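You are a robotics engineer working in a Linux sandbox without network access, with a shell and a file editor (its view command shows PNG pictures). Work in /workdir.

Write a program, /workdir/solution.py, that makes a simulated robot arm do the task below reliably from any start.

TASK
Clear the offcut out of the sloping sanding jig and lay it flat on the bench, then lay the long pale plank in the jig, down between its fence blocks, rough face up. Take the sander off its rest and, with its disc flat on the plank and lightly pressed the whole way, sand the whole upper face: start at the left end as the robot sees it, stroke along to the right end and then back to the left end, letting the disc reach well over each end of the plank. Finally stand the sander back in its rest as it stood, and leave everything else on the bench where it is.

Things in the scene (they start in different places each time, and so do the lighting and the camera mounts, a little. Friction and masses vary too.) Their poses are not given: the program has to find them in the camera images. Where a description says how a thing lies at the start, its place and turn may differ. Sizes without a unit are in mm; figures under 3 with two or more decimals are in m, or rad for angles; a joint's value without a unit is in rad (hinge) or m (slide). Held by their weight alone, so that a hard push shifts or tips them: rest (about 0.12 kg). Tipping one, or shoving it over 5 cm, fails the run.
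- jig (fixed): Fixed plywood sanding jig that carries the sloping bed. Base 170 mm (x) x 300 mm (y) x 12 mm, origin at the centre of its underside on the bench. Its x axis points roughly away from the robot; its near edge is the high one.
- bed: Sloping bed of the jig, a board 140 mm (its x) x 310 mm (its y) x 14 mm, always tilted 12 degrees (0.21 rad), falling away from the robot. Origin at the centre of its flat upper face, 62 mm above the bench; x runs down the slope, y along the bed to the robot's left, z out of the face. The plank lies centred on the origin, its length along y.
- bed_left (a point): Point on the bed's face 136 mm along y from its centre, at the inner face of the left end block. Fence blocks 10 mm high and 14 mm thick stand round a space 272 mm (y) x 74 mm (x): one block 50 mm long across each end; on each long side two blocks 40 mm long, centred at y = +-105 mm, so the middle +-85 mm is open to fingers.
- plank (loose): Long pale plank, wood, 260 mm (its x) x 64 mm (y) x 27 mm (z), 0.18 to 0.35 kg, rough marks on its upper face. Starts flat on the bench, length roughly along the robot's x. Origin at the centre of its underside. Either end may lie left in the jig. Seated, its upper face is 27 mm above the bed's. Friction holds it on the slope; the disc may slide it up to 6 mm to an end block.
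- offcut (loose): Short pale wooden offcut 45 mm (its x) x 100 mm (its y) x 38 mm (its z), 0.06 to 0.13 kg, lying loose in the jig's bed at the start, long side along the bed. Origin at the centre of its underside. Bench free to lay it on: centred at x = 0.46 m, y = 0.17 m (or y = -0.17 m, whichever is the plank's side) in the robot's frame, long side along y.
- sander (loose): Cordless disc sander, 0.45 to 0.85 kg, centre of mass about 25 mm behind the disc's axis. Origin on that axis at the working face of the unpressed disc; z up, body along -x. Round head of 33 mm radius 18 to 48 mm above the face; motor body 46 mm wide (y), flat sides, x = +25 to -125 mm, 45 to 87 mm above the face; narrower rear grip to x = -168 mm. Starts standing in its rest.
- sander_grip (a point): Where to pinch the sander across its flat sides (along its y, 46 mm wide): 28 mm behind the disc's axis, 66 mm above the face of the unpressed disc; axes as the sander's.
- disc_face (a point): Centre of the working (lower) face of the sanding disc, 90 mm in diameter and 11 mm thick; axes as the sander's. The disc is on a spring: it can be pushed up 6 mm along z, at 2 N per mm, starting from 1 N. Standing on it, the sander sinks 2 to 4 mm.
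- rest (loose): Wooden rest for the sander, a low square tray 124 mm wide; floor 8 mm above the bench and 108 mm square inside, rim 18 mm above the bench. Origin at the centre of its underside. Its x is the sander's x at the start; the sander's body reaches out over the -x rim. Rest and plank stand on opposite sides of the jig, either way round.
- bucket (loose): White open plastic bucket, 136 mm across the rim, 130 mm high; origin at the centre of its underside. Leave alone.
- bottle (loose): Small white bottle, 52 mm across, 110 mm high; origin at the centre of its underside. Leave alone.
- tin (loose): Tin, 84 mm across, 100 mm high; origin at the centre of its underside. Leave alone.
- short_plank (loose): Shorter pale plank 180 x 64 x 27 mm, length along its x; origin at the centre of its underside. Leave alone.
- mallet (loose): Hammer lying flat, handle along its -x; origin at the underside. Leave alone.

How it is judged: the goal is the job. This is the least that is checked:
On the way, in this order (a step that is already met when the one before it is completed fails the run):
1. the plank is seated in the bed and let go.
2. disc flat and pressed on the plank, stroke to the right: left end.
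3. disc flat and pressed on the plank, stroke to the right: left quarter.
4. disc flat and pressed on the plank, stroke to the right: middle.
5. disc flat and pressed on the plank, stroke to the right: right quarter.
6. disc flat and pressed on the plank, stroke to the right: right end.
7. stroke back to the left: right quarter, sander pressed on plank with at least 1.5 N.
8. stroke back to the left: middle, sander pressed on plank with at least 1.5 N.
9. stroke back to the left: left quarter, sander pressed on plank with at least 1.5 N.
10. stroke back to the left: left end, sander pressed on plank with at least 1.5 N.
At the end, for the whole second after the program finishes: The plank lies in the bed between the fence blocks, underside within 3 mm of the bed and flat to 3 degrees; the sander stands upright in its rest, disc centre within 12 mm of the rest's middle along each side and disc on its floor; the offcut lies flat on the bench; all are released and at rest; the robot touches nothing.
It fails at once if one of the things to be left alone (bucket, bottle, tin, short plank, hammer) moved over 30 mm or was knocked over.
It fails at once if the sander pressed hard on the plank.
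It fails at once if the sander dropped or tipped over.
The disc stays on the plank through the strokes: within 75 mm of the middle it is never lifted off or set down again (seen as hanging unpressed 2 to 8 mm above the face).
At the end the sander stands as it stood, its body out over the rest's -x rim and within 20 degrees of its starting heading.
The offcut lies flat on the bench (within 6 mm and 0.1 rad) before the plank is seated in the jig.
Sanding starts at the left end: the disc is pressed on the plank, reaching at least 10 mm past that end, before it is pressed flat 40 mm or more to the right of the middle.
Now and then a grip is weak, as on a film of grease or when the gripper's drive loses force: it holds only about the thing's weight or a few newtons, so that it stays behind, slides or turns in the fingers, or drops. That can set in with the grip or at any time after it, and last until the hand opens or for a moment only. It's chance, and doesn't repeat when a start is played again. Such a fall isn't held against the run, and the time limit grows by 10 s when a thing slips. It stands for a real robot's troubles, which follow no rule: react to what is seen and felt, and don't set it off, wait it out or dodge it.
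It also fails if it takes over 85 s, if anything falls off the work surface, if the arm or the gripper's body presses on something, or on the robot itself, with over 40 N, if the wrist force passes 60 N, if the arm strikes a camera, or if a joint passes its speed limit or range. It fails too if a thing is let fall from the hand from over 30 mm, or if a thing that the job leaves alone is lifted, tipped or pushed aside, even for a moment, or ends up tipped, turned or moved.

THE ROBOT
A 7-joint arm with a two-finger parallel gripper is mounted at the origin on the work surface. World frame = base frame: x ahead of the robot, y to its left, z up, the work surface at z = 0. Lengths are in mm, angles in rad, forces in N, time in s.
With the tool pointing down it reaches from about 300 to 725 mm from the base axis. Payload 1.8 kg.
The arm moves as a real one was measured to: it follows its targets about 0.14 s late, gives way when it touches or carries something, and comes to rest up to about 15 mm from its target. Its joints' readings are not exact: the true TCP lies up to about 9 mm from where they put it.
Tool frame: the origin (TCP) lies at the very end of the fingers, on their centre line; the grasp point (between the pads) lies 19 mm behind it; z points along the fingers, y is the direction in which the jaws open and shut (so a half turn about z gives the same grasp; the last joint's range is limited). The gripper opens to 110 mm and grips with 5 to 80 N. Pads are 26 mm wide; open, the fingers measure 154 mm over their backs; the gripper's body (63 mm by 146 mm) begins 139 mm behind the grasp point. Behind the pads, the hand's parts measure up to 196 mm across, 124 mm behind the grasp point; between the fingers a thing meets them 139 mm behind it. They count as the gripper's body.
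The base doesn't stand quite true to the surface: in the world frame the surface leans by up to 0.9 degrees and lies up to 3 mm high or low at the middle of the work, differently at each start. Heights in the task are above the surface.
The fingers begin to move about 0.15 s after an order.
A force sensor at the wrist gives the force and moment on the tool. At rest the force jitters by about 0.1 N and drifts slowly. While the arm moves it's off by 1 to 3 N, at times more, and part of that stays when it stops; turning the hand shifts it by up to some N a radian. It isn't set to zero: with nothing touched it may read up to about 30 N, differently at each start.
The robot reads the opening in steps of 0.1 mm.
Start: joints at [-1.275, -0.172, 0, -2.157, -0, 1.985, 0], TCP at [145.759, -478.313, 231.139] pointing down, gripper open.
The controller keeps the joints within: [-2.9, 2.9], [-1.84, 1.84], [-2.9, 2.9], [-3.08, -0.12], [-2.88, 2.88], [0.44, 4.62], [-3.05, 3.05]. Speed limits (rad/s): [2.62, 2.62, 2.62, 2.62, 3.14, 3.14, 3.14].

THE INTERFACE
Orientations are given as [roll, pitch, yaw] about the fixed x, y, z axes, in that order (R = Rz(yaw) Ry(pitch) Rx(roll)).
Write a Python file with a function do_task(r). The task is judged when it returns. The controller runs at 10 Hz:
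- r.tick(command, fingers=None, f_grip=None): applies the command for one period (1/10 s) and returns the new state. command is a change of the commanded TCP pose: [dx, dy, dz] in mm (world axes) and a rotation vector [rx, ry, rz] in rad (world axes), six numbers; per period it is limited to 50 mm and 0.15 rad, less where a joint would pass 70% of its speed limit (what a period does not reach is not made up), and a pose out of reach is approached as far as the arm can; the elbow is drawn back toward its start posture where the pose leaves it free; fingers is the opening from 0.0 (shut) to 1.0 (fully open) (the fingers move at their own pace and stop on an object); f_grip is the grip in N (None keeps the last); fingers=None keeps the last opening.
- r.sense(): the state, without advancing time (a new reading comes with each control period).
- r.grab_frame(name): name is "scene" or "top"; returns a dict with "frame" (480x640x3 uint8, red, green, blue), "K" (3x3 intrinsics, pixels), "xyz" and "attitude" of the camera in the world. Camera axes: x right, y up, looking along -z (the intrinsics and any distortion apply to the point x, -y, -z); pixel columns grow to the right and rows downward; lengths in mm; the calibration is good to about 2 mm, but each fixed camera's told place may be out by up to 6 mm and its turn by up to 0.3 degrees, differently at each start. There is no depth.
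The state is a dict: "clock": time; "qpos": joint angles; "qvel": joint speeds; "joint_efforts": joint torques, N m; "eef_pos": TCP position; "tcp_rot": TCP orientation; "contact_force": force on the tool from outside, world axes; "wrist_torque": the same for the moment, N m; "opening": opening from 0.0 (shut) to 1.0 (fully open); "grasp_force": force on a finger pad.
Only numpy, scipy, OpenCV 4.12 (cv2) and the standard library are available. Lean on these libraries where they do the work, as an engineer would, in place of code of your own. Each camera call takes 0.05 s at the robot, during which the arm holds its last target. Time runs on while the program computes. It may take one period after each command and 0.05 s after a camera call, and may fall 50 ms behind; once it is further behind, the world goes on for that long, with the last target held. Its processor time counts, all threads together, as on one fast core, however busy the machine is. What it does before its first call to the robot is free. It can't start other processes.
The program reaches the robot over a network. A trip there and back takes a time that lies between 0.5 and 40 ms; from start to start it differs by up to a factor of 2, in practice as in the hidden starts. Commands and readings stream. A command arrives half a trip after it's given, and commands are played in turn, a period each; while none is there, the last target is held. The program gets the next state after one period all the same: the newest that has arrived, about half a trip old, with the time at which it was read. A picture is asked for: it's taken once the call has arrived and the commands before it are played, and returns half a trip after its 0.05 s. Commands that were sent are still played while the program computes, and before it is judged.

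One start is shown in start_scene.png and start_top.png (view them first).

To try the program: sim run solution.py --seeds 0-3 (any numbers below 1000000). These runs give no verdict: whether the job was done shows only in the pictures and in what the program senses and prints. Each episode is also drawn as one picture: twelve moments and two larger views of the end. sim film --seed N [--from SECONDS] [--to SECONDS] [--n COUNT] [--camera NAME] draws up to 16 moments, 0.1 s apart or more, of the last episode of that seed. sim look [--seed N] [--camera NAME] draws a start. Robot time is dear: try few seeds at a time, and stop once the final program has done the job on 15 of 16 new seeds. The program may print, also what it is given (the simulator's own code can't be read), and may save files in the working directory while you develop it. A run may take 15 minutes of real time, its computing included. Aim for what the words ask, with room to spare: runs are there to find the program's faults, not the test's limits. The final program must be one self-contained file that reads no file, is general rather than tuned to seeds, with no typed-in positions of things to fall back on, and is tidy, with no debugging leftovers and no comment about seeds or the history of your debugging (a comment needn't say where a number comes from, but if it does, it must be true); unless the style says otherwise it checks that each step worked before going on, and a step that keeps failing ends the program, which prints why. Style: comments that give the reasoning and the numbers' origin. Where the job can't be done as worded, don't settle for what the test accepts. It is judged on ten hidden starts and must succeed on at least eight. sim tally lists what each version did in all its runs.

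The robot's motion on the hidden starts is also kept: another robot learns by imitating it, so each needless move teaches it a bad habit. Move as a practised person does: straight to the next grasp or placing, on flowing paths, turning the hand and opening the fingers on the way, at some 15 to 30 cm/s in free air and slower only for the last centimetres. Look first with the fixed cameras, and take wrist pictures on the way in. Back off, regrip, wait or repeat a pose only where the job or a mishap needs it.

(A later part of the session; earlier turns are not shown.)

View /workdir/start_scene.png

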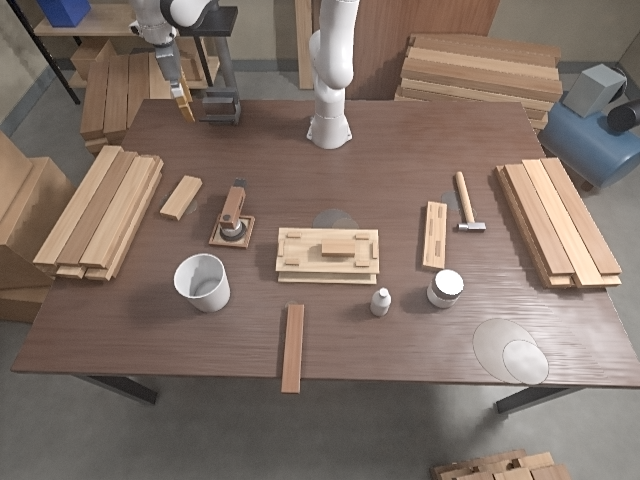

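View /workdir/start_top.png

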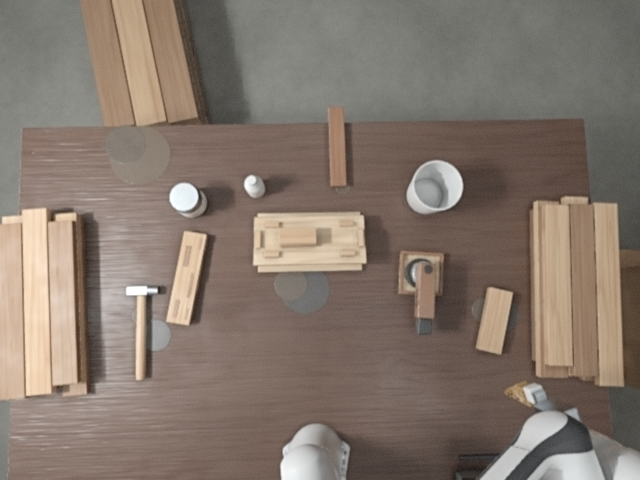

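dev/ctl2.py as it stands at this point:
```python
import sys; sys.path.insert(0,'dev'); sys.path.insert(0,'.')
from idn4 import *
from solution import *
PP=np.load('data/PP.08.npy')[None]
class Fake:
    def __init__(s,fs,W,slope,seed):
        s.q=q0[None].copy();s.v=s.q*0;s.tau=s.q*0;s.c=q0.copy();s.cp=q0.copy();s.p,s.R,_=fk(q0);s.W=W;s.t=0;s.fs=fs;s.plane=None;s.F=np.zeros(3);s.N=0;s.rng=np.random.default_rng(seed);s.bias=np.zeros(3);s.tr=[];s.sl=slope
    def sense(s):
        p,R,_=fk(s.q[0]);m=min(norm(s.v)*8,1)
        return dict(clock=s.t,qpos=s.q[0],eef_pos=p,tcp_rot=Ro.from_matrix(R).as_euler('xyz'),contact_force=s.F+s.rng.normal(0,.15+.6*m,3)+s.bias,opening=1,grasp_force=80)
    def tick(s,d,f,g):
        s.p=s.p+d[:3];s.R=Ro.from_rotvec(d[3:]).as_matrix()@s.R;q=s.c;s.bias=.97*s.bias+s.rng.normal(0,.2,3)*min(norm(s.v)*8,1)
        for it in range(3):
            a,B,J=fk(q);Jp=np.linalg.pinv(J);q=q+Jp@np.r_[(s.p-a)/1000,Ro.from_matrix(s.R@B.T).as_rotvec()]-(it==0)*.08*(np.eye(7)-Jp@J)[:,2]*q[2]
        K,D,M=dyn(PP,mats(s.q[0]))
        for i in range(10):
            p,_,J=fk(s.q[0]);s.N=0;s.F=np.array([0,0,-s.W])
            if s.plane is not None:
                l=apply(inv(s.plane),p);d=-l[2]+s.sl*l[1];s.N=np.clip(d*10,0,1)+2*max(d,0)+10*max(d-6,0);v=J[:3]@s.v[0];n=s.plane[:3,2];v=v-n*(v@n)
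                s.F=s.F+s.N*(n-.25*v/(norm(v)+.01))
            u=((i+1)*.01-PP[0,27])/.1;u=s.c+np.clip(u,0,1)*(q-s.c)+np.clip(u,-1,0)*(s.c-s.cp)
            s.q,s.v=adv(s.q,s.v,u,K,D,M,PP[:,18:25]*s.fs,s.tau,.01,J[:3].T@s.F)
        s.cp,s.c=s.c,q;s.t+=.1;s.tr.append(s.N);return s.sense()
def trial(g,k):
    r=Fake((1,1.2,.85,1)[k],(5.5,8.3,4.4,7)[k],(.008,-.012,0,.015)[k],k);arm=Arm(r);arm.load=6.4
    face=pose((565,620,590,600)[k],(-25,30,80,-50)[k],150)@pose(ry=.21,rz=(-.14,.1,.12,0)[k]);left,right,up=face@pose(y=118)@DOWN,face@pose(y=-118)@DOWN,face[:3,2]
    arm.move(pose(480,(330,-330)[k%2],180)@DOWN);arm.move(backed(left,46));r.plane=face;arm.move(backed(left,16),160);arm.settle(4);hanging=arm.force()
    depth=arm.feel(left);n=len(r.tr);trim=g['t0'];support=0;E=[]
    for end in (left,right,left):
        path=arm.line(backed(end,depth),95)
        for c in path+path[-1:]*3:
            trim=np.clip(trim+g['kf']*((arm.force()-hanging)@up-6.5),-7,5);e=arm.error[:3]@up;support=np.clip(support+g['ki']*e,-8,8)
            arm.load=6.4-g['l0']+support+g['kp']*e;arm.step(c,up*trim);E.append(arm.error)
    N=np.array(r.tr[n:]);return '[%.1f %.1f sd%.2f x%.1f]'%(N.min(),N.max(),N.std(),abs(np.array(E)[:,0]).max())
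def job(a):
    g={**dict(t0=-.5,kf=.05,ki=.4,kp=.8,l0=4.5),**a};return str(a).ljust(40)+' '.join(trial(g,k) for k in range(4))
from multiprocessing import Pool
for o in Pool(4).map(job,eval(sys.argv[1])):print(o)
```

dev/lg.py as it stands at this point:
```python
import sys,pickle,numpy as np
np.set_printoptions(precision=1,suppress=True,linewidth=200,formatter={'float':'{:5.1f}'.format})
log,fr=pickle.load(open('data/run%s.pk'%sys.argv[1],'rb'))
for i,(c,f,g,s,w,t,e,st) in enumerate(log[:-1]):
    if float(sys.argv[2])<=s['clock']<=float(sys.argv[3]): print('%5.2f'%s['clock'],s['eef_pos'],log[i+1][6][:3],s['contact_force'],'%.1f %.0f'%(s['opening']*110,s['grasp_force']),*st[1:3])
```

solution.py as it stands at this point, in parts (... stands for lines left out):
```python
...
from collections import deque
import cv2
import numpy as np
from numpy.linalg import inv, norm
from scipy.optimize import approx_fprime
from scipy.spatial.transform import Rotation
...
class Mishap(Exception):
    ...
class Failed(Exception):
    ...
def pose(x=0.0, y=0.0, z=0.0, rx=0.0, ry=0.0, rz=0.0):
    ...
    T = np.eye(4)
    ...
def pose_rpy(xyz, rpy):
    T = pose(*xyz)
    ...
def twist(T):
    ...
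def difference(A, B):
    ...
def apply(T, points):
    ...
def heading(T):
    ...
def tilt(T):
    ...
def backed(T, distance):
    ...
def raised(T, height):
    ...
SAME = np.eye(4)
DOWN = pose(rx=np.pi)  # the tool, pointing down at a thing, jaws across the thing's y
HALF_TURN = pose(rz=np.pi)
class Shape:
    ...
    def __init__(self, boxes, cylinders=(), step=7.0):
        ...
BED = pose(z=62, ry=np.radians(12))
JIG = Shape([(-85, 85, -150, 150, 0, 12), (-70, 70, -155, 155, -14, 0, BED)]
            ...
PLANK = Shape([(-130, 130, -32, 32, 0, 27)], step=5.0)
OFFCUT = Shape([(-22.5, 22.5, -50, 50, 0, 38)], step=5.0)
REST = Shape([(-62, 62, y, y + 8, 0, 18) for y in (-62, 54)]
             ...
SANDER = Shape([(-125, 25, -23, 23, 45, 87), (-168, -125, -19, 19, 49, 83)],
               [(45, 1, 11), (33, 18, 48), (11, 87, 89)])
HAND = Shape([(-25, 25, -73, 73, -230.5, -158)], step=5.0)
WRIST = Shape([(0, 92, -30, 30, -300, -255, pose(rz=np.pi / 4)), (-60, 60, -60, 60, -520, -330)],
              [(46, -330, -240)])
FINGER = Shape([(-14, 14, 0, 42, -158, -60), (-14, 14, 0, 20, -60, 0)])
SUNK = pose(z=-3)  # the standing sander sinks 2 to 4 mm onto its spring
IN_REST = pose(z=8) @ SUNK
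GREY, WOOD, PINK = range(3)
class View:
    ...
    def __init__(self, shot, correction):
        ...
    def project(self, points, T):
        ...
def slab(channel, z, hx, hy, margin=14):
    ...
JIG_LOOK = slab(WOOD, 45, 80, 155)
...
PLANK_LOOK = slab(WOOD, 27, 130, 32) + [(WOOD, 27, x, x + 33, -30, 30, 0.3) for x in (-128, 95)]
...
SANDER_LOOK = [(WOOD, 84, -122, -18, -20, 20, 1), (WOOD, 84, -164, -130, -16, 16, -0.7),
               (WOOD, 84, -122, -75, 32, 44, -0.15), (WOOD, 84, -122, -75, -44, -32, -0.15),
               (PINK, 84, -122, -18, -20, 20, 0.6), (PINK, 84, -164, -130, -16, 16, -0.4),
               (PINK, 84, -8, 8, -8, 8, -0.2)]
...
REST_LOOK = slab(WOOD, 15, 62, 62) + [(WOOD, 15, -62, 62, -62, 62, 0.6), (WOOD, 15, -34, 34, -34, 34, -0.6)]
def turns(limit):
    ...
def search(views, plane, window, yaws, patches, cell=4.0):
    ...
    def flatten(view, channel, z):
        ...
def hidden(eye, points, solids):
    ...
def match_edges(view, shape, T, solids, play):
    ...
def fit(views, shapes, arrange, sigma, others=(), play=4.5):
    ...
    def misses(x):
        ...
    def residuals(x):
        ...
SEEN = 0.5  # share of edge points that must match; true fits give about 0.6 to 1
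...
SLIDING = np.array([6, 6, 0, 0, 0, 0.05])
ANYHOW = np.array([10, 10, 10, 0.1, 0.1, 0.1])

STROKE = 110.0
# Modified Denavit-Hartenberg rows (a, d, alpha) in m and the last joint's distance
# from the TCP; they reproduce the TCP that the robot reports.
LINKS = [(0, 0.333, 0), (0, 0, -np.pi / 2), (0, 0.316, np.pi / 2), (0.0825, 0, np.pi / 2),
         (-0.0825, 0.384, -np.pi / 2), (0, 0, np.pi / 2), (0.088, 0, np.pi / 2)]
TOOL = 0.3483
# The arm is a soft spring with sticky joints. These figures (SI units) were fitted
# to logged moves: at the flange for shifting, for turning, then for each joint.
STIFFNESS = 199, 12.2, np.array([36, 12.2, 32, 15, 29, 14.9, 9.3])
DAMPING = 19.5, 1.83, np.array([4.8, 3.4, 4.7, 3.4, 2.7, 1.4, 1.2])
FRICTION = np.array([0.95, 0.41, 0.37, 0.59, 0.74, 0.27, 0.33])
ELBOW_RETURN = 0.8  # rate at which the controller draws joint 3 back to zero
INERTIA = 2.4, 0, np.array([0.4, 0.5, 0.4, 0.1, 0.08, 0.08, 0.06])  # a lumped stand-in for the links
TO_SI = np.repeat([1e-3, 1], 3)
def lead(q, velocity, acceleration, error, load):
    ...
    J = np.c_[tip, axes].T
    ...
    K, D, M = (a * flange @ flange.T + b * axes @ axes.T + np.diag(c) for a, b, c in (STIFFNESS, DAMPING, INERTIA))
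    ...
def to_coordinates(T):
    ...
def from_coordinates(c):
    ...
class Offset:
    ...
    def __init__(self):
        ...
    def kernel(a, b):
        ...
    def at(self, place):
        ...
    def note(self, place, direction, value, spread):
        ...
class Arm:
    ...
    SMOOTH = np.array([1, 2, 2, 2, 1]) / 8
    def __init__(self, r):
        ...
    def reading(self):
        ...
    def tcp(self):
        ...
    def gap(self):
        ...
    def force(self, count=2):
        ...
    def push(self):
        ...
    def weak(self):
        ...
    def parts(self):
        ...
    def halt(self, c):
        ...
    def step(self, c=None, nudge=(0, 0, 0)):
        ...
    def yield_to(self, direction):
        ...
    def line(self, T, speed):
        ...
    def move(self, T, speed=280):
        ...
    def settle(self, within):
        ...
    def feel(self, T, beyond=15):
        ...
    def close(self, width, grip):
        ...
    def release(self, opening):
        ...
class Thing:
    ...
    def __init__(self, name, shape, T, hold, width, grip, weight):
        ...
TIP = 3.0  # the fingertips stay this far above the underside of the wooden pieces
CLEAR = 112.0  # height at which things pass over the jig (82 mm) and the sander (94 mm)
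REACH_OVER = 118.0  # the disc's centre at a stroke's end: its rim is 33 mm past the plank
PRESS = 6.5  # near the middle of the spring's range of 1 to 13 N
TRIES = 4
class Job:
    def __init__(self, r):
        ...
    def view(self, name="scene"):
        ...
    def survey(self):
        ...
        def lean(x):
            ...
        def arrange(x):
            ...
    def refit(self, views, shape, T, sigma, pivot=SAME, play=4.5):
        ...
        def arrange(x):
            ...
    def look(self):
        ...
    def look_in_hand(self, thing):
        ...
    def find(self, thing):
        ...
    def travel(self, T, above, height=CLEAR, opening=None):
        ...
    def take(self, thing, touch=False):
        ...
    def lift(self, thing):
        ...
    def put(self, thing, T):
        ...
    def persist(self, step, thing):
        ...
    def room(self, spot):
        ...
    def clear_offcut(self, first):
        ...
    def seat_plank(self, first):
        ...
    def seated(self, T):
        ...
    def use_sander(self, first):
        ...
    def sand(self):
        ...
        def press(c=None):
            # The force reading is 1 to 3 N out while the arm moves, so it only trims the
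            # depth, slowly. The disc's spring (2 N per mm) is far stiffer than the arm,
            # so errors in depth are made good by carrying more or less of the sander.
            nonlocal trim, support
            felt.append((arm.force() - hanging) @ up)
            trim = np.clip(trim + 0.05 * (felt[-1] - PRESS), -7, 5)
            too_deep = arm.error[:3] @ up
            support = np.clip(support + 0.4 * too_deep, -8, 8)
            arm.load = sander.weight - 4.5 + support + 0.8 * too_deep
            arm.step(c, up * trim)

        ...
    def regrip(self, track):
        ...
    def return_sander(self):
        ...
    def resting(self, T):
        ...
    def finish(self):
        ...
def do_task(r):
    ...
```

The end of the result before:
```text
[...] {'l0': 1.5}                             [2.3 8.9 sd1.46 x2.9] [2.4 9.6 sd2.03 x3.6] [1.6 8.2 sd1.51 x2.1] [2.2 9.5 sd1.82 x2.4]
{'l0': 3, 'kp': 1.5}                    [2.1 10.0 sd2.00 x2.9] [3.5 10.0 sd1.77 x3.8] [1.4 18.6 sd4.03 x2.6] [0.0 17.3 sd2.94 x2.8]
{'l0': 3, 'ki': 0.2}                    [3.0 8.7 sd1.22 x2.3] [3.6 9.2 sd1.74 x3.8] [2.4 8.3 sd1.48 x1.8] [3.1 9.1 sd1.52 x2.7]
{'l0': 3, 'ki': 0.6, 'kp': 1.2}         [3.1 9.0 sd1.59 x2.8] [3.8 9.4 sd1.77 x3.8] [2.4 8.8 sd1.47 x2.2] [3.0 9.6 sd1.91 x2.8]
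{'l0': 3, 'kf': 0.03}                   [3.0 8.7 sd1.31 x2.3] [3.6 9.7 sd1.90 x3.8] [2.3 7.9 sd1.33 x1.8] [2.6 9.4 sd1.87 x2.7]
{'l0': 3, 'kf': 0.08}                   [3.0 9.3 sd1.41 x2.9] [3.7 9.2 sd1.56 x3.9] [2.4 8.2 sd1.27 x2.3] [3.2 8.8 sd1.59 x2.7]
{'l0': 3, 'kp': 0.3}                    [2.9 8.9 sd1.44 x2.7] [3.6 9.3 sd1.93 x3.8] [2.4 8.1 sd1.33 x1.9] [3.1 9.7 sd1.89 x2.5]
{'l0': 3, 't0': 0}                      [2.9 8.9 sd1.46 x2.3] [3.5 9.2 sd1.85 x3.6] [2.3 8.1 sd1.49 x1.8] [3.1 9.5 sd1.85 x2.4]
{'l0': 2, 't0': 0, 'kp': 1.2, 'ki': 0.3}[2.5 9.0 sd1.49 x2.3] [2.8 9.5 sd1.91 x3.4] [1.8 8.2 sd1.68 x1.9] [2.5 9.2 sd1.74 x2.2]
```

```bash
cd /workdir; python - <<'E'
s=open('dev/ctl2.py').read()
s=s.replace("support=np.clip(support+g['ki']*e,-8,8)","support=np.clip(support+g['ki']*e+g['kl']*((arm.force()-hanging)@up-6.5),-8,8);trim-=g['al']*e")
s=s.replace("6.4-g['l0']+support","6.4-g['l0']-g['mis']*(1,1,-.3,0)[k]+support").replace("dict(t0=-.5,kf=.05,ki=.4,kp=.8,l0=4.5)","dict(t0=-.5,kf=.06,ki=0,kp=0,l0=4.5,kl=0,al=0,mis=4)").replace("s.rng.normal(0,.2,3)","s.rng.normal(0,.3,3)")
open('dev/ctl2.py','w').write(s)
E
OMP_NUM_THREADS=1 python dev/ctl2.py "[dict(l0=6.5),{},dict(kl=.1),dict(kl=.2),dict(kl=.1,al=.3),dict(kl=.2,al=.3),dict(kl=.15,al=.6,kf=0),dict(kl=.25,al=.6,kf=0),dict(kl=.15,al=.3,kf=0),dict(kl=.1,al=.15,kf=0),dict(kl=.15,al=.15,kf=0),dict(kl=.15,al=.3,kf=0,kp=.4)]"; python - <<'E'
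import pickle,numpy as np
np.set_printoptions(precision=1,suppress=True,linewidth=200)
for k in ('457103','454774'):
    log,_=pickle.load(open('data/run%s.pk'%k,'rb'));i=[i for i,l in enumerate(log) if 'press' in l[7]][0]
    print(np.array([l[5][2] for l in log[i-45:i+65:3]]));print(np.array([l[3]['contact_force'][2] for l in log[i-45:i+65:3]]))
E
```

```text
{'l0': 6.5}                             [4.6 10.5 sd1.50 x3.7] [5.3 10.4 sd1.24 x3.2] [4.2 9.3 sd1.52 x2.1] [4.6 7.5 sd0.73 x3.2]
{}                                      [5.1 8.4 sd0.86 x3.3] [5.0 8.3 sd0.87 x3.4] [2.6 8.9 sd1.77 x2.6] [4.1 8.1 sd0.90 x2.7]
{'kl': 0.1}                             [5.8 8.5 sd0.74 x3.2] [5.0 8.8 sd0.62 x3.2] [3.0 9.0 sd1.49 x1.8] [4.4 6.9 sd0.40 x2.9]
{'kl': 0.2}                             [5.8 8.7 sd0.73 x3.2] [5.1 9.2 sd0.73 x2.9] [3.5 9.0 sd1.26 x2.1] [4.7 6.9 sd0.38 x3.0]
{'kl': 0.1, 'al': 0.3}                  [5.9 8.7 sd0.55 x3.5] [5.0 8.9 sd0.81 x3.7] [3.1 8.8 sd1.45 x1.7] [4.4 6.7 sd0.46 x2.8]
{'kl': 0.2, 'al': 0.3}                  [5.9 8.7 sd0.66 x3.5] [5.1 9.3 sd0.90 x3.3] [3.5 9.1 sd1.29 x2.0] [4.7 6.9 sd0.45 x2.9]
{'kl': 0.15, 'al': 0.6, 'kf': 0}        [5.9 8.9 sd0.64 x3.7] [5.0 9.2 sd0.92 x3.1] [3.2 9.1 sd1.40 x1.9] [4.5 6.8 sd0.46 x2.6]
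{'kl': 0.25, 'al': 0.6, 'kf': 0}        [5.9 8.9 sd0.74 x3.7] [5.1 9.6 sd1.04 x2.8] [3.7 9.3 sd1.25 x2.3] [4.8 6.9 sd0.49 x2.8]
{'kl': 0.15, 'al': 0.3, 'kf': 0}        [5.9 8.7 sd0.62 x3.4] [5.0 9.0 sd0.84 x3.9] [3.2 9.0 sd1.40 x1.7] [4.5 6.7 sd0.45 x2.8]
{'kl': 0.1, 'al': 0.15, 'kf': 0}        [5.9 8.6 sd0.57 x3.3] [5.0 8.8 sd0.77 x3.9] [2.9 8.8 sd1.47 x1.8] [4.3 7.0 sd0.51 x2.8]
{'kl': 0.15, 'al': 0.15, 'kf': 0}       [5.9 8.6 sd0.64 x3.3] [5.0 9.0 sd0.78 x3.8] [3.2 9.0 sd1.39 x1.7] [4.5 6.8 sd0.44 x2.8]
{'kl': 0.15, 'al': 0.3, 'kf': 0, 'kp': 0.4}[5.9 8.5 sd0.63 x3.4] [5.0 8.8 sd0.83 x4.2] [3.1 9.0 sd1.41 x1.7] [4.5 6.9 sd0.49 x2.9]
[  3.1   2.2   1.9   1.   -4.2  -5.8  -7.7  -9.4  -9.8 -10.2  -9.3  -9.8  -9.7 -10.2  -9.8  -9.9  -8.4  -7.1  -4.8  -2.6  -0.8   0.9   2.4   3.8   4.9   5.7   5.8   5.8   6.    6.4   6.5   6.6   6.
   5.4   5.    4.6   1.2]
[ -7.9  -7.9  -6.1 -13.3 -13.5 -14.9 -12.5 -13.9 -11.5 -15.  -13.3 -13.2 -13.3 -13.2 -11.4  -6.5  -3.4  -5.1  -5.4  -6.5  -6.9  -7.3  -7.2  -8.8  -9.5  -8.8 -10.  -10.3  -8.9  -7.3  -8.1  -8.3  -9.
  -7.5  -7.3 -10.3 -13.8]
[ 3.6  4.1  2.9  1.3 -2.6 -4.1 -5.9 -7.4 -8.5 -7.5 -7.6 -8.1 -8.  -8.8 -8.3 -8.5 -7.  -5.9 -4.1 -1.8 -0.1  1.4  2.8  4.   4.6  5.1  5.7  6.2  6.8  7.   7.2  7.5  7.6  7.4  6.8  6.5  3.4]
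[ -3.   -2.3  -1.4  -8.9 -10.1  -8.5  -8.7  -9.5  -7.   -9.3  -8.9  -8.9  -8.6  -8.1  -6.9  -1.6   0.9  -0.7  -0.4  -1.   -1.3  -3.1  -1.8  -4.   -3.5  -4.2  -3.8  -2.9  -3.5  -2.9  -2.3  -2.9  -2.6
  -3.9  -3.6  -5.6  -8.1]
```

```bash
cd /workdir; python - <<'E'
s=open('solution.py').read()
i=s.index("# The arm is a soft spring");j=s.index("TO_SI =")
s=s[:i]+'''# The arm is a soft spring with sticky joints. These figures (SI units) were fitted to
# logged moves and scaled to its sag under the sander: at the flange for shifting
# and for turning, then for each joint.
STIFFNESS = 520, 32, np.array([94, 32, 83, 39, 75, 39, 24])
DAMPING = 51, 4.8, np.array([12.4, 8.8, 12.1, 8.9, 6.9, 3.6, 3.0])
FRICTION = np.array([2.5, 1.05, 0.95, 1.55, 1.9, 0.7, 0.85])
INERTIA = 6.2, 0, np.array([1.0, 1.3, 1.0, 0.26, 0.2, 0.2, 0.16])  # a lumped stand-in for the links
ELBOW_RETURN = 0.8  # rate at which the controller draws joint 3 back to zero
'''+s[j:]
open('solution.py','w').write(s)
s=open('dev/ctl2.py').read()
s=s.replace("[None]\nclass","[None]\nPP[0,:26]*=2.6;PP[0,28]*=2.6\nclass").replace("mis=4","mis=1.5")
open('dev/ctl2.py','w').write(s)
E
OMP_NUM_THREADS=1 python dev/ctl2.py "[dict(l0=6.5),{},dict(l0=6.5,kf=.1),dict(l0=6.5,kl=.1),dict(l0=6.5,kl=.2),dict(l0=6.5,kl=.1,al=.3),dict(l0=6.5,kl=.2,al=.3),dict(l0=6.5,ki=.2,kp=.4),dict(l0=6.5,kl=.25,al=.6,kf=0),dict(l0=6.5,kl=.15,al=.15,kf=0),dict(l0=6.5,kl=.1,kp=.5),dict(l0=6.5,kl=.15,kf=.08,kp=.5)]"
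```

```text
{'l0': 6.5}                             [4.9 8.5 sd0.97 x1.9] [4.1 9.4 sd1.39 x2.7] [4.2 9.5 sd1.36 x1.8] [4.0 8.6 sd1.15 x1.9]
{}                                      [5.0 8.6 sd1.01 x1.9] [4.2 9.6 sd1.45 x2.7] [3.1 9.7 sd1.70 x1.8] [4.3 8.8 sd1.08 x2.2]
{'l0': 6.5, 'kf': 0.1}                  [5.2 8.8 sd0.96 x1.7] [4.7 9.4 sd1.44 x2.6] [4.4 9.4 sd1.27 x1.8] [4.3 8.2 sd0.92 x2.0]
{'l0': 6.5, 'kl': 0.1}                  [5.1 8.1 sd0.81 x1.7] [5.5 9.2 sd1.03 x2.8] [4.5 9.5 sd1.12 x1.7] [4.3 7.6 sd0.75 x1.9]
{'l0': 6.5, 'kl': 0.2}                  [5.2 8.2 sd0.72 x1.6] [5.5 8.9 sd0.87 x2.7] [4.8 9.8 sd1.05 x1.8] [4.5 7.6 sd0.63 x2.0]
{'l0': 6.5, 'kl': 0.1, 'al': 0.3}       [5.2 7.8 sd0.46 x1.6] [5.5 8.9 sd0.91 x2.6] [5.1 9.4 sd1.03 x1.6] [4.8 7.5 sd0.48 x2.2]
{'l0': 6.5, 'kl': 0.2, 'al': 0.3}       [5.2 7.9 sd0.50 x1.7] [5.5 8.9 sd0.89 x2.6] [5.1 9.8 sd1.02 x1.8] [4.5 7.6 sd0.56 x2.3]
{'l0': 6.5, 'ki': 0.2, 'kp': 0.4}       [4.8 9.4 sd1.28 x1.8] [4.1 9.7 sd1.77 x2.7] [3.8 9.5 sd1.27 x1.7] [3.4 9.1 sd1.52 x1.9]
{'l0': 6.5, 'kl': 0.25, 'al': 0.6, 'kf': 0}[5.2 8.1 sd0.61 x1.7] [5.5 9.1 sd0.86 x2.5] [5.1 9.8 sd1.02 x1.7] [4.8 7.6 sd0.62 x2.3]
{'l0': 6.5, 'kl': 0.15, 'al': 0.15, 'kf': 0}[5.2 7.8 sd0.53 x1.8] [5.5 9.0 sd1.05 x2.9] [4.6 9.4 sd1.08 x1.7] [4.8 7.5 sd0.56 x2.1]
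{'l0': 6.5, 'kl': 0.1, 'kp': 0.5}       [5.1 8.3 sd0.83 x1.6] [5.4 9.2 sd1.10 x2.8] [4.2 9.7 sd1.13 x1.8] [3.9 7.6 sd0.81 x1.9]
{'l0': 6.5, 'kl': 0.15, 'kf': 0.08, 'kp': 0.5}[5.2 8.2 sd0.77 x1.5] [5.3 9.0 sd1.01 x2.7] [4.5 9.9 sd1.10 x1.9] [4.0 7.6 sd0.68 x1.9]
```

```bash
cd /workdir; python - <<'E'
s=open('solution.py').read()
i=s.index("            # The force reading is 1 to 3");j=s.index("            arm.step(c, up * trim)")
s=s[:i]+'''            # The force reading is 1 to 3 N out while the arm moves, so it acts only slowly:
            # on the depth, which follows the plank's true slope, and on how much of
            # the sander the arm carries, which frees its sticky joints to go there.
            nonlocal trim, support
            felt.append((arm.force() - hanging) @ up)
            trim = np.clip(trim + 0.06 * (felt[-1] - PRESS), -7, 5)
            support = np.clip(support + 0.15 * (felt[-1] - PRESS), -5, 5)
            arm.load = sander.weight - PRESS + support
'''+s[j:]
open('solution.py','w').write(s)
E
cat solution.py dev/wrap.py > dev/try.py; sim run dev/try.py --seeds 2-7
```

```text
seed 2: ran (37.41 s, 0.16 s of it while the program computed)
  peaks (forces smoothed over 0.04 s; joint_speed as a share of its limit): {'wrist_N': 9.83, 'joint_speed': 0.45}
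  printed:
    done
    press min 4.4 max 8.7 mean 6.3 mu 0.21 err [3.43 4.66 1.21 0.37 0.29 0.21]
    0.3 jig [ 0.6  0.4 -0. ] q[0.76 0.76 0.8  0.71] | 3.8 FEEL 3.4 lat [ 2.4 -0.8] off [0. 0. 0.] | 4.5 hand [-1.2  0.9] q[0.83] | 7.4 FEEL -0.6 lat [ 0.6 -1.6] off [-1.5  0.8 -2.7] | 7.8 hand [ 1.5 -0.9] q[0.86] | 7.8 offcut [ 0.7  0.6 -0.3] q[0.97] | 7.8 jig [-0.  -0.2  0.1] q[0.75] | 11.5 FEEL 0.5 lat [ 0.4 -0.3] off [-0.6  0.1 -3.2] | 12.1 hand [ 1.  -2.1] q[0.7] | 15.5 hand [-0.3  0.3] q[0.81] | 15.5 plank [ 1.9  1.1 -0.1 -0.  -0.2  0. ] q[0.89] | 16.8 FEEL -0.1 lat [-1.1 -0.9] off [-1.6  0.8 -3. ] | 17.2 hand [-1.1 -0.7] q[0.87] | 17.2 plank [-1.1  1.2  0.3] q[0.88] | 20.6 hand [-1.  2.] q[0.67] | 23.6 hand [-0.1 -2.3] q[0.85] | 23.6 sander [ 0.8 -0.3  0.1 -0.   0.2  0. ] q[0.69] | 23.6 rest [-3.7  5.5  3.4] q[0.74] | 24.6 FEEL -0.5 lat [1.2 2.7] off [-1.5 -0.9 -3.3] | 33.5 hand [1.7 1.4] q[0.78] | 33.5 sander [-0.6 -1.   0.4 -0.  -0.7  0.5] q[0.76] | 34.8 FEEL 0.5 lat [1.1 0.2] off [-2.2  2.5 -2.9] | 35.2 hand [1.6 0.9] q[0.72] | 35.2 sander [ 2.1  0.9 -1.5] q[0.75] | 36.1 plank [-0.1 -0.1  0.1] q[0.83] | 36.1 sander [0.4 0.2 0.6] q[0.77]
    log 447407
seed 3: ran (35.9 s, 0.18 s of it while the program computed)
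  peaks (forces smoothed over 0.04 s; joint_speed as a share of its limit): {'wrist_N': 9.19, 'joint_speed': 0.52}
  printed:
    done
    press min 3.8 max 8.2 mean 6.4 mu 0.22 err [2.39 5.04 0.85 0.36 0.37 0.2 ]
    0.3 jig [-0.1 -0.1 -0.4] q[0.78 0.95 0.95 0.8 ] | 3.9 FEEL 4.4 lat [2.8 0.3] off [0. 0. 0.] | 4.6 hand [-3.7 -2.2] q[0.83] | 7.4 FEEL -3.2 lat [-0.6 -0.6] off [-3.7 -1.9 -3.4] | 7.8 hand [-0.5  2.4] q[0.63] | 7.8 offcut [-0.6  5.4  1.2] q[0.95] | 7.8 jig [-0.4  0.   0.1] q[0.63] | 11.4 FEEL -3.2 lat [0.3 0. ] off [-3.8  0.  -3.2] | 12.1 hand [-0.6 -1.4] q[0.63] | 15.4 hand [-1.3 -1. ] q[0.85] | 15.4 plank [ 3.7 -1.  -0.1  0.   0.8 -0.5] q[0.78] | 16.4 FEEL 0.6 lat [-1.7 -0.8] off [-4.3 -1.9 -3.4] | 16.8 hand [ 5. -0.] q[0.67] | 16.8 plank [-1.6  0.1 -0.4] q[0.79] | 19.9 hand [-0.6 -2.3] q[0.72] | 22.7 hand [-1.1 -0.6] q[0.75] | 22.7 sander [ 2.7  1.   0.2 -0.  -0.8 -0. ] q[0.81] | 22.7 rest [ 2.1 -1.3  1. ] q[0.88] | 23.5 FEEL 4.0 lat [ 2.3 -0.1] off [-3.5 -3.  -3.9] | 32.4 hand [ 0.8 -0.4] q[0.79] | 32.4 sander [ 1.   2.3  0.8 -0.  -1.6  0.1] q[0.81] | 33.4 FEEL 5.4 lat [1.6 0.5] off [-2.9 -3.2 -3.3] | 33.7 hand [ 1.4 -0.4] q[0.73] | 33.7 sander [-1.   1.5  0.5] q[0.77] | 34.6 plank [-0.1 -0.3  0.3] q[0.65] | 34.6 sander [-0.   0.  -0.3] q[0.8]
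    log 445119
seed 4: ran (39.3 s, 0.17 s of it while the program computed)
  peaks (forces smoothed over 0.04 s; joint_speed as a share of its limit): {'wrist_N': 8.38, 'joint_speed': 0.47}
  printed:
    done
    press min 4.1 max 8.7 mean 6.5 mu 0.24 err [3.65 5.08 1.26 0.38 0.45 0.38]
    0.3 jig [1.  0.2 0.1] q[0.81 0.77 0.85 0.73] | 3.7 FEEL 7.5 lat [3.8 1.1] off [0. 0. 0.] | 4.4 hand [-5.4 -1.6] q[0.74] | 7.3 FEEL -1.2 lat [ 0.8 -1.3] off [-5.4 -1.1 -5.7] | 7.7 hand [-0.7 -1.3] q[0.7] | 7.7 offcut [-0.7  0.5 -0.8] q[0.88] | 7.7 jig [ 0.   0.  -0.2] q[0.79] | 11.6 FEEL -0.6 lat [0.9 0.3] off [-5.2 -2.  -4.7] | 12.2 hand [-0.1 -2. ] q[0.69] | 15.7 hand [-0.2 -0.4] q[0.79] | 15.7 plank [ 1.2  1.5 -0.1 -0.  -0.4 -0. ] q[0.86] | 16.8 FEEL 0.0 lat [-1.3  0.2] off [-6.1 -1.8 -6.3] | 17.2 hand [-0.5 -0.5] q[0.74] | 17.2 plank [-0.7  0.2  0.4] q[0.78] | 21.4 hand [-1.4  2.6] q[0.81] | 24.7 hand [ 0.8 -1.7] q[0.79] | 24.7 sander [1.6 0.7 0.1 0.  0.7 0.3] q[0.72] | 24.7 rest [-5.2 -2.3 -0.5] q[0.9] | 26.0 FEEL -6.2 lat [1.8 0.9] off [-5.7 -3.2 -6.1] | 35.5 hand [1.5 0.1] q[0.68] | 35.5 sander [-1.4 -2.8  0.2 -0.  -0.8  0.1] q[0.72] | 36.7 FEEL 0.1 lat [1.4 0.4] off [-5.8  0.4 -5.3] | 37.1 hand [-0.2 -0.1] q[0.82] | 37.1 sander [ 1.8 -0.  -1.1] q[0.78] | 38.0 plank [ 0.1 -0.2 -0. ] q[0.85] | 38.0 sander [ 0.2  0.3 -0.1] q[0.75]
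    log 451372
seed 5: ran (38.75 s, 0.12 s of it while the program computed)
  peaks (forces smoothed over 0.04 s; joint_speed as a share of its limit): {'wrist_N': 8.44, 'joint_speed': 0.46}
  printed:
    done
    press min 5.1 max 8.2 mean 6.7 mu 0.19 err [2.79 4.21 1.6  0.35 0.45 0.24]
    0.2 jig [ 0.6  0.6 -0. ] q[0.75 0.69 0.86 0.76] | 3.9 FEEL 4.0 lat [2.6 0.1] off [0. 0. 0.] | 4.5 hand [-2.8 -3.4] q[0.81] | 7.4 FEEL -0.6 lat [ 0.7 -1.7] off [-2.8 -2.7 -3. ] | 7.8 hand [ 2.5 -0.3] q[0.84] | 7.8 offcut [ 0.2 -0.5 -0.8] q[0.85] | 7.8 jig [ 0.  -0.1  0.1] q[0.72] | 11.6 FEEL -0.2 lat [ 0.6 -0.1] off [-1.  -2.4 -3.7] | 12.3 hand [-2.4 -1.8] q[0.74] | 15.7 hand [0.4 0.3] q[0.88] | 15.7 plank [-0.2  1.4  0.1 -0.   0.   0. ] q[0.77] | 16.8 FEEL -0.2 lat [-1.9  0.2] off [-2.7 -2.9 -3.6] | 17.1 hand [-0.2 -0. ] q[0.92] | 17.1 plank [-0.6  0.3  0.6] q[0.8] | 21.1 hand [-3.3  0.4] q[0.75] | 24.4 hand [ 4.  -1.4] q[0.72] | 24.4 sander [-1.1  0.4  0.1 -0.  -1.6 -0.2] q[0.71] | 24.4 rest [-0.1  0.3  3. ] q[0.88] | 25.6 FEEL -3.7 lat [2.9 0.6] off [-1.1 -3.7 -4.8] | 34.9 hand [0.7 1.7] q[0.83] | 34.9 sander [ 3.2 -1.9  0.4  0.  -1.6 -0.4] q[0.71] | 36.2 FEEL 0.8 lat [1.1 0.6] off [-4.5 -1.3 -1.8] | 36.6 hand [-0.1  0.9] q[0.8] | 36.6 sander [ 2.3  0.3 -2.2] q[0.8] | 37.4 plank [-0.1 -0.2 -0.1] q[0.88] | 37.4 sander [ 0.5 -0.   0.2] q[0.79]
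    log 449576
seed 6: ran (38.67 s, 0.26 s of it while the program computed)
  peaks (forces smoothed over 0.04 s; joint_speed as a share of its limit): {'wrist_N': 7.99, 'joint_speed': 0.51}
  printed:
    5.5 s, offcut: the grip is weak
    done
    press min 4.0 max 7.7 mean 6.2 mu 0.23 err [3.67 4.52 1.47 0.34 0.29 0.38]
    0.3 jig [ 0.8 -0.   0.2] q[0.8  0.87 0.78 0.77] | 3.8 FEEL 6.5 lat [3.5 0.6] off [0. 0. 0.] | 4.5 hand [-1.4 -2.2] q[0.77] | 4.6 !!! grip 19 gap 43.9 in ['lift', 'take', 'clear_offcut'] | 5.2 FEEL None lat [-0.4  0.3] off [-2.5 -2.  -6. ] | 5.3 !!! grip 19 gap 43.9 in ['release', 'take', 'clear_offcut'] | 5.7 hand [-0.3 -0.7] q[0.78] | 5.7 offcut [-1.8  1.2  0.3] q[0.81] | 6.6 hand [0.2 0.3] q[0.82] | 9.4 FEEL -0.6 lat [-0.3 -1.3] off [-2.4 -2.1 -5.6] | 9.8 hand [-1.3  1.4] q[0.88] | 9.8 offcut [-1.1  1.9  1.2] q[0.93] | 9.8 jig [ 0.2 -0.2 -0.1] q[0.78] | 13.2 FEEL -0.2 lat [ 0.1 -0.4] off [-2.8 -1.1 -4.9] | 13.8 hand [-1.4  0.1] q[0.84] | 17.2 hand [-0.7  0.6] q[0.88] | 17.2 plank [ 1.6 -1.6 -0.1  0.   0.4 -0. ] q[0.8] | 18.3 FEEL -0.6 lat [-0.6 -0.2] off [-2.9 -1.9 -6. ] | 18.7 hand [-0.5  0.3] q[0.97] | 18.7 plank [ 0.3 -0.6 -0.3] q[0.76] | 21.9 hand [ 0.5 -2. ] q[0.69] | 24.7 hand [-1.   0.4] q[0.7] | 24.7 sander [ 0.6 -0.1  0.2  0.   0.7  0.1] q[0.77] | 24.7 rest [3.  1.8 0.2] q[0.78] | 25.9 FEEL -3.7 lat [ 1.6 -1.4] off [-2.9 -2.2 -5.8] | 34.9 hand [-0.4 -0.2] q[0.71] | 34.9 sander [-0.5 -0.1  0.2 -0.   0.3  0.3] q[0.78] | 36.1 FEEL 1.0 lat [0.7 0.2] off [-2.5 -2.9 -5.3] | 36.4 hand [-1.4  1.4] q[0.56] | 36.4 sander [0.7 0.5 0.2] q[0.77] | 37.3 plank [0.  0.  0.1] q[0.75] | 37.3 sander [ 0.3 -0.1 -0.2] q[0.79]
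    log 489672
seed 7: ran (38.07 s, 0.14 s of it while the program computed)
  peaks (forces smoothed over 0.04 s; joint_speed as a share of its limit): {'wrist_N': 8.2, 'joint_speed': 0.48}
  printed:
    done
    press min 4.5 max 8.9 mean 6.7 mu 0.19 err [2.64 4.55 1.48 0.48 0.53 0.24]
    0.3 jig [ 1.2  0.3 -0.2] q[0.78 0.9  0.71 0.73] | 3.9 FEEL 6.7 lat [3.8 0.4] off [0. 0. 0.] | 4.6 hand [-4.  -3.1] q[0.78] | 7.4 FEEL -1.0 lat [-0.2 -0.8] off [-4.3 -2.6 -5.4] | 7.7 hand [-0.5 -0.8] q[0.87] | 7.7 offcut [-1.5  0.1 -1. ] q[0.75] | 7.7 jig [ 0.  -0.2  0.1] q[0.72] | 11.1 FEEL 1.8 lat [ 0.3 -0.5] off [-4.3 -3.  -4.9] | 11.8 hand [-1.3 -1.2] q[0.68] | 14.9 hand [-0.7 -0.4] q[0.88] | 14.9 plank [-0.7  1.8 -0.6  0.   0.   0.1] q[0.83] | 16.1 FEEL 0.5 lat [-1.7  0. ] off [-5.1 -3.1 -5.7] | 16.5 hand [-0.8 -0.6] q[0.88] | 16.5 plank [ 0.5 -0.3  0.5] q[0.84] | 20.1 hand [-1.4  2.1] q[0.66] | 23.5 hand [ 0.5 -1.1] q[0.64] | 23.5 sander [ 2.4  0.9  0.2 -0.   0.5 -0. ] q[0.75] | 23.5 rest [-3.9 -1.4 -2.3] q[0.8] | 24.7 FEEL -2.2 lat [2.9 1.3] off [-5.3 -3.9 -6.1] | 34.3 hand [-0.3 -0.2] q[0.75] | 34.3 sander [-0.6 -1.7  0.4  0.  -0.7  0.2] q[0.7] | 35.5 FEEL 0.5 lat [ 1.8 -0.9] off [-5.5 -0.9 -4.1] | 35.9 hand [-0.1  0.4] q[0.68] | 35.9 sander [ 2.   2.2 -1.8] q[0.77] | 36.8 plank [ 0.  -0.1  0.1] q[0.83] | 36.8 sander [ 0.1 -0.2  1.1] q[0.72]
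    log 427428
seed 2 drawn, picture: /workdir/pics/film_25_2.png
seed 3 drawn, picture: /workdir/pics/film_25_3.png
seed 4 drawn, picture: /workdir/pics/film_25_4.png
seed 5 drawn, picture: /workdir/pics/film_25_5.png
seed 6 drawn, picture: /workdir/pics/film_25_6.png
seed 7 drawn, picture: /workdir/pics/film_25_7.png
6 run
```

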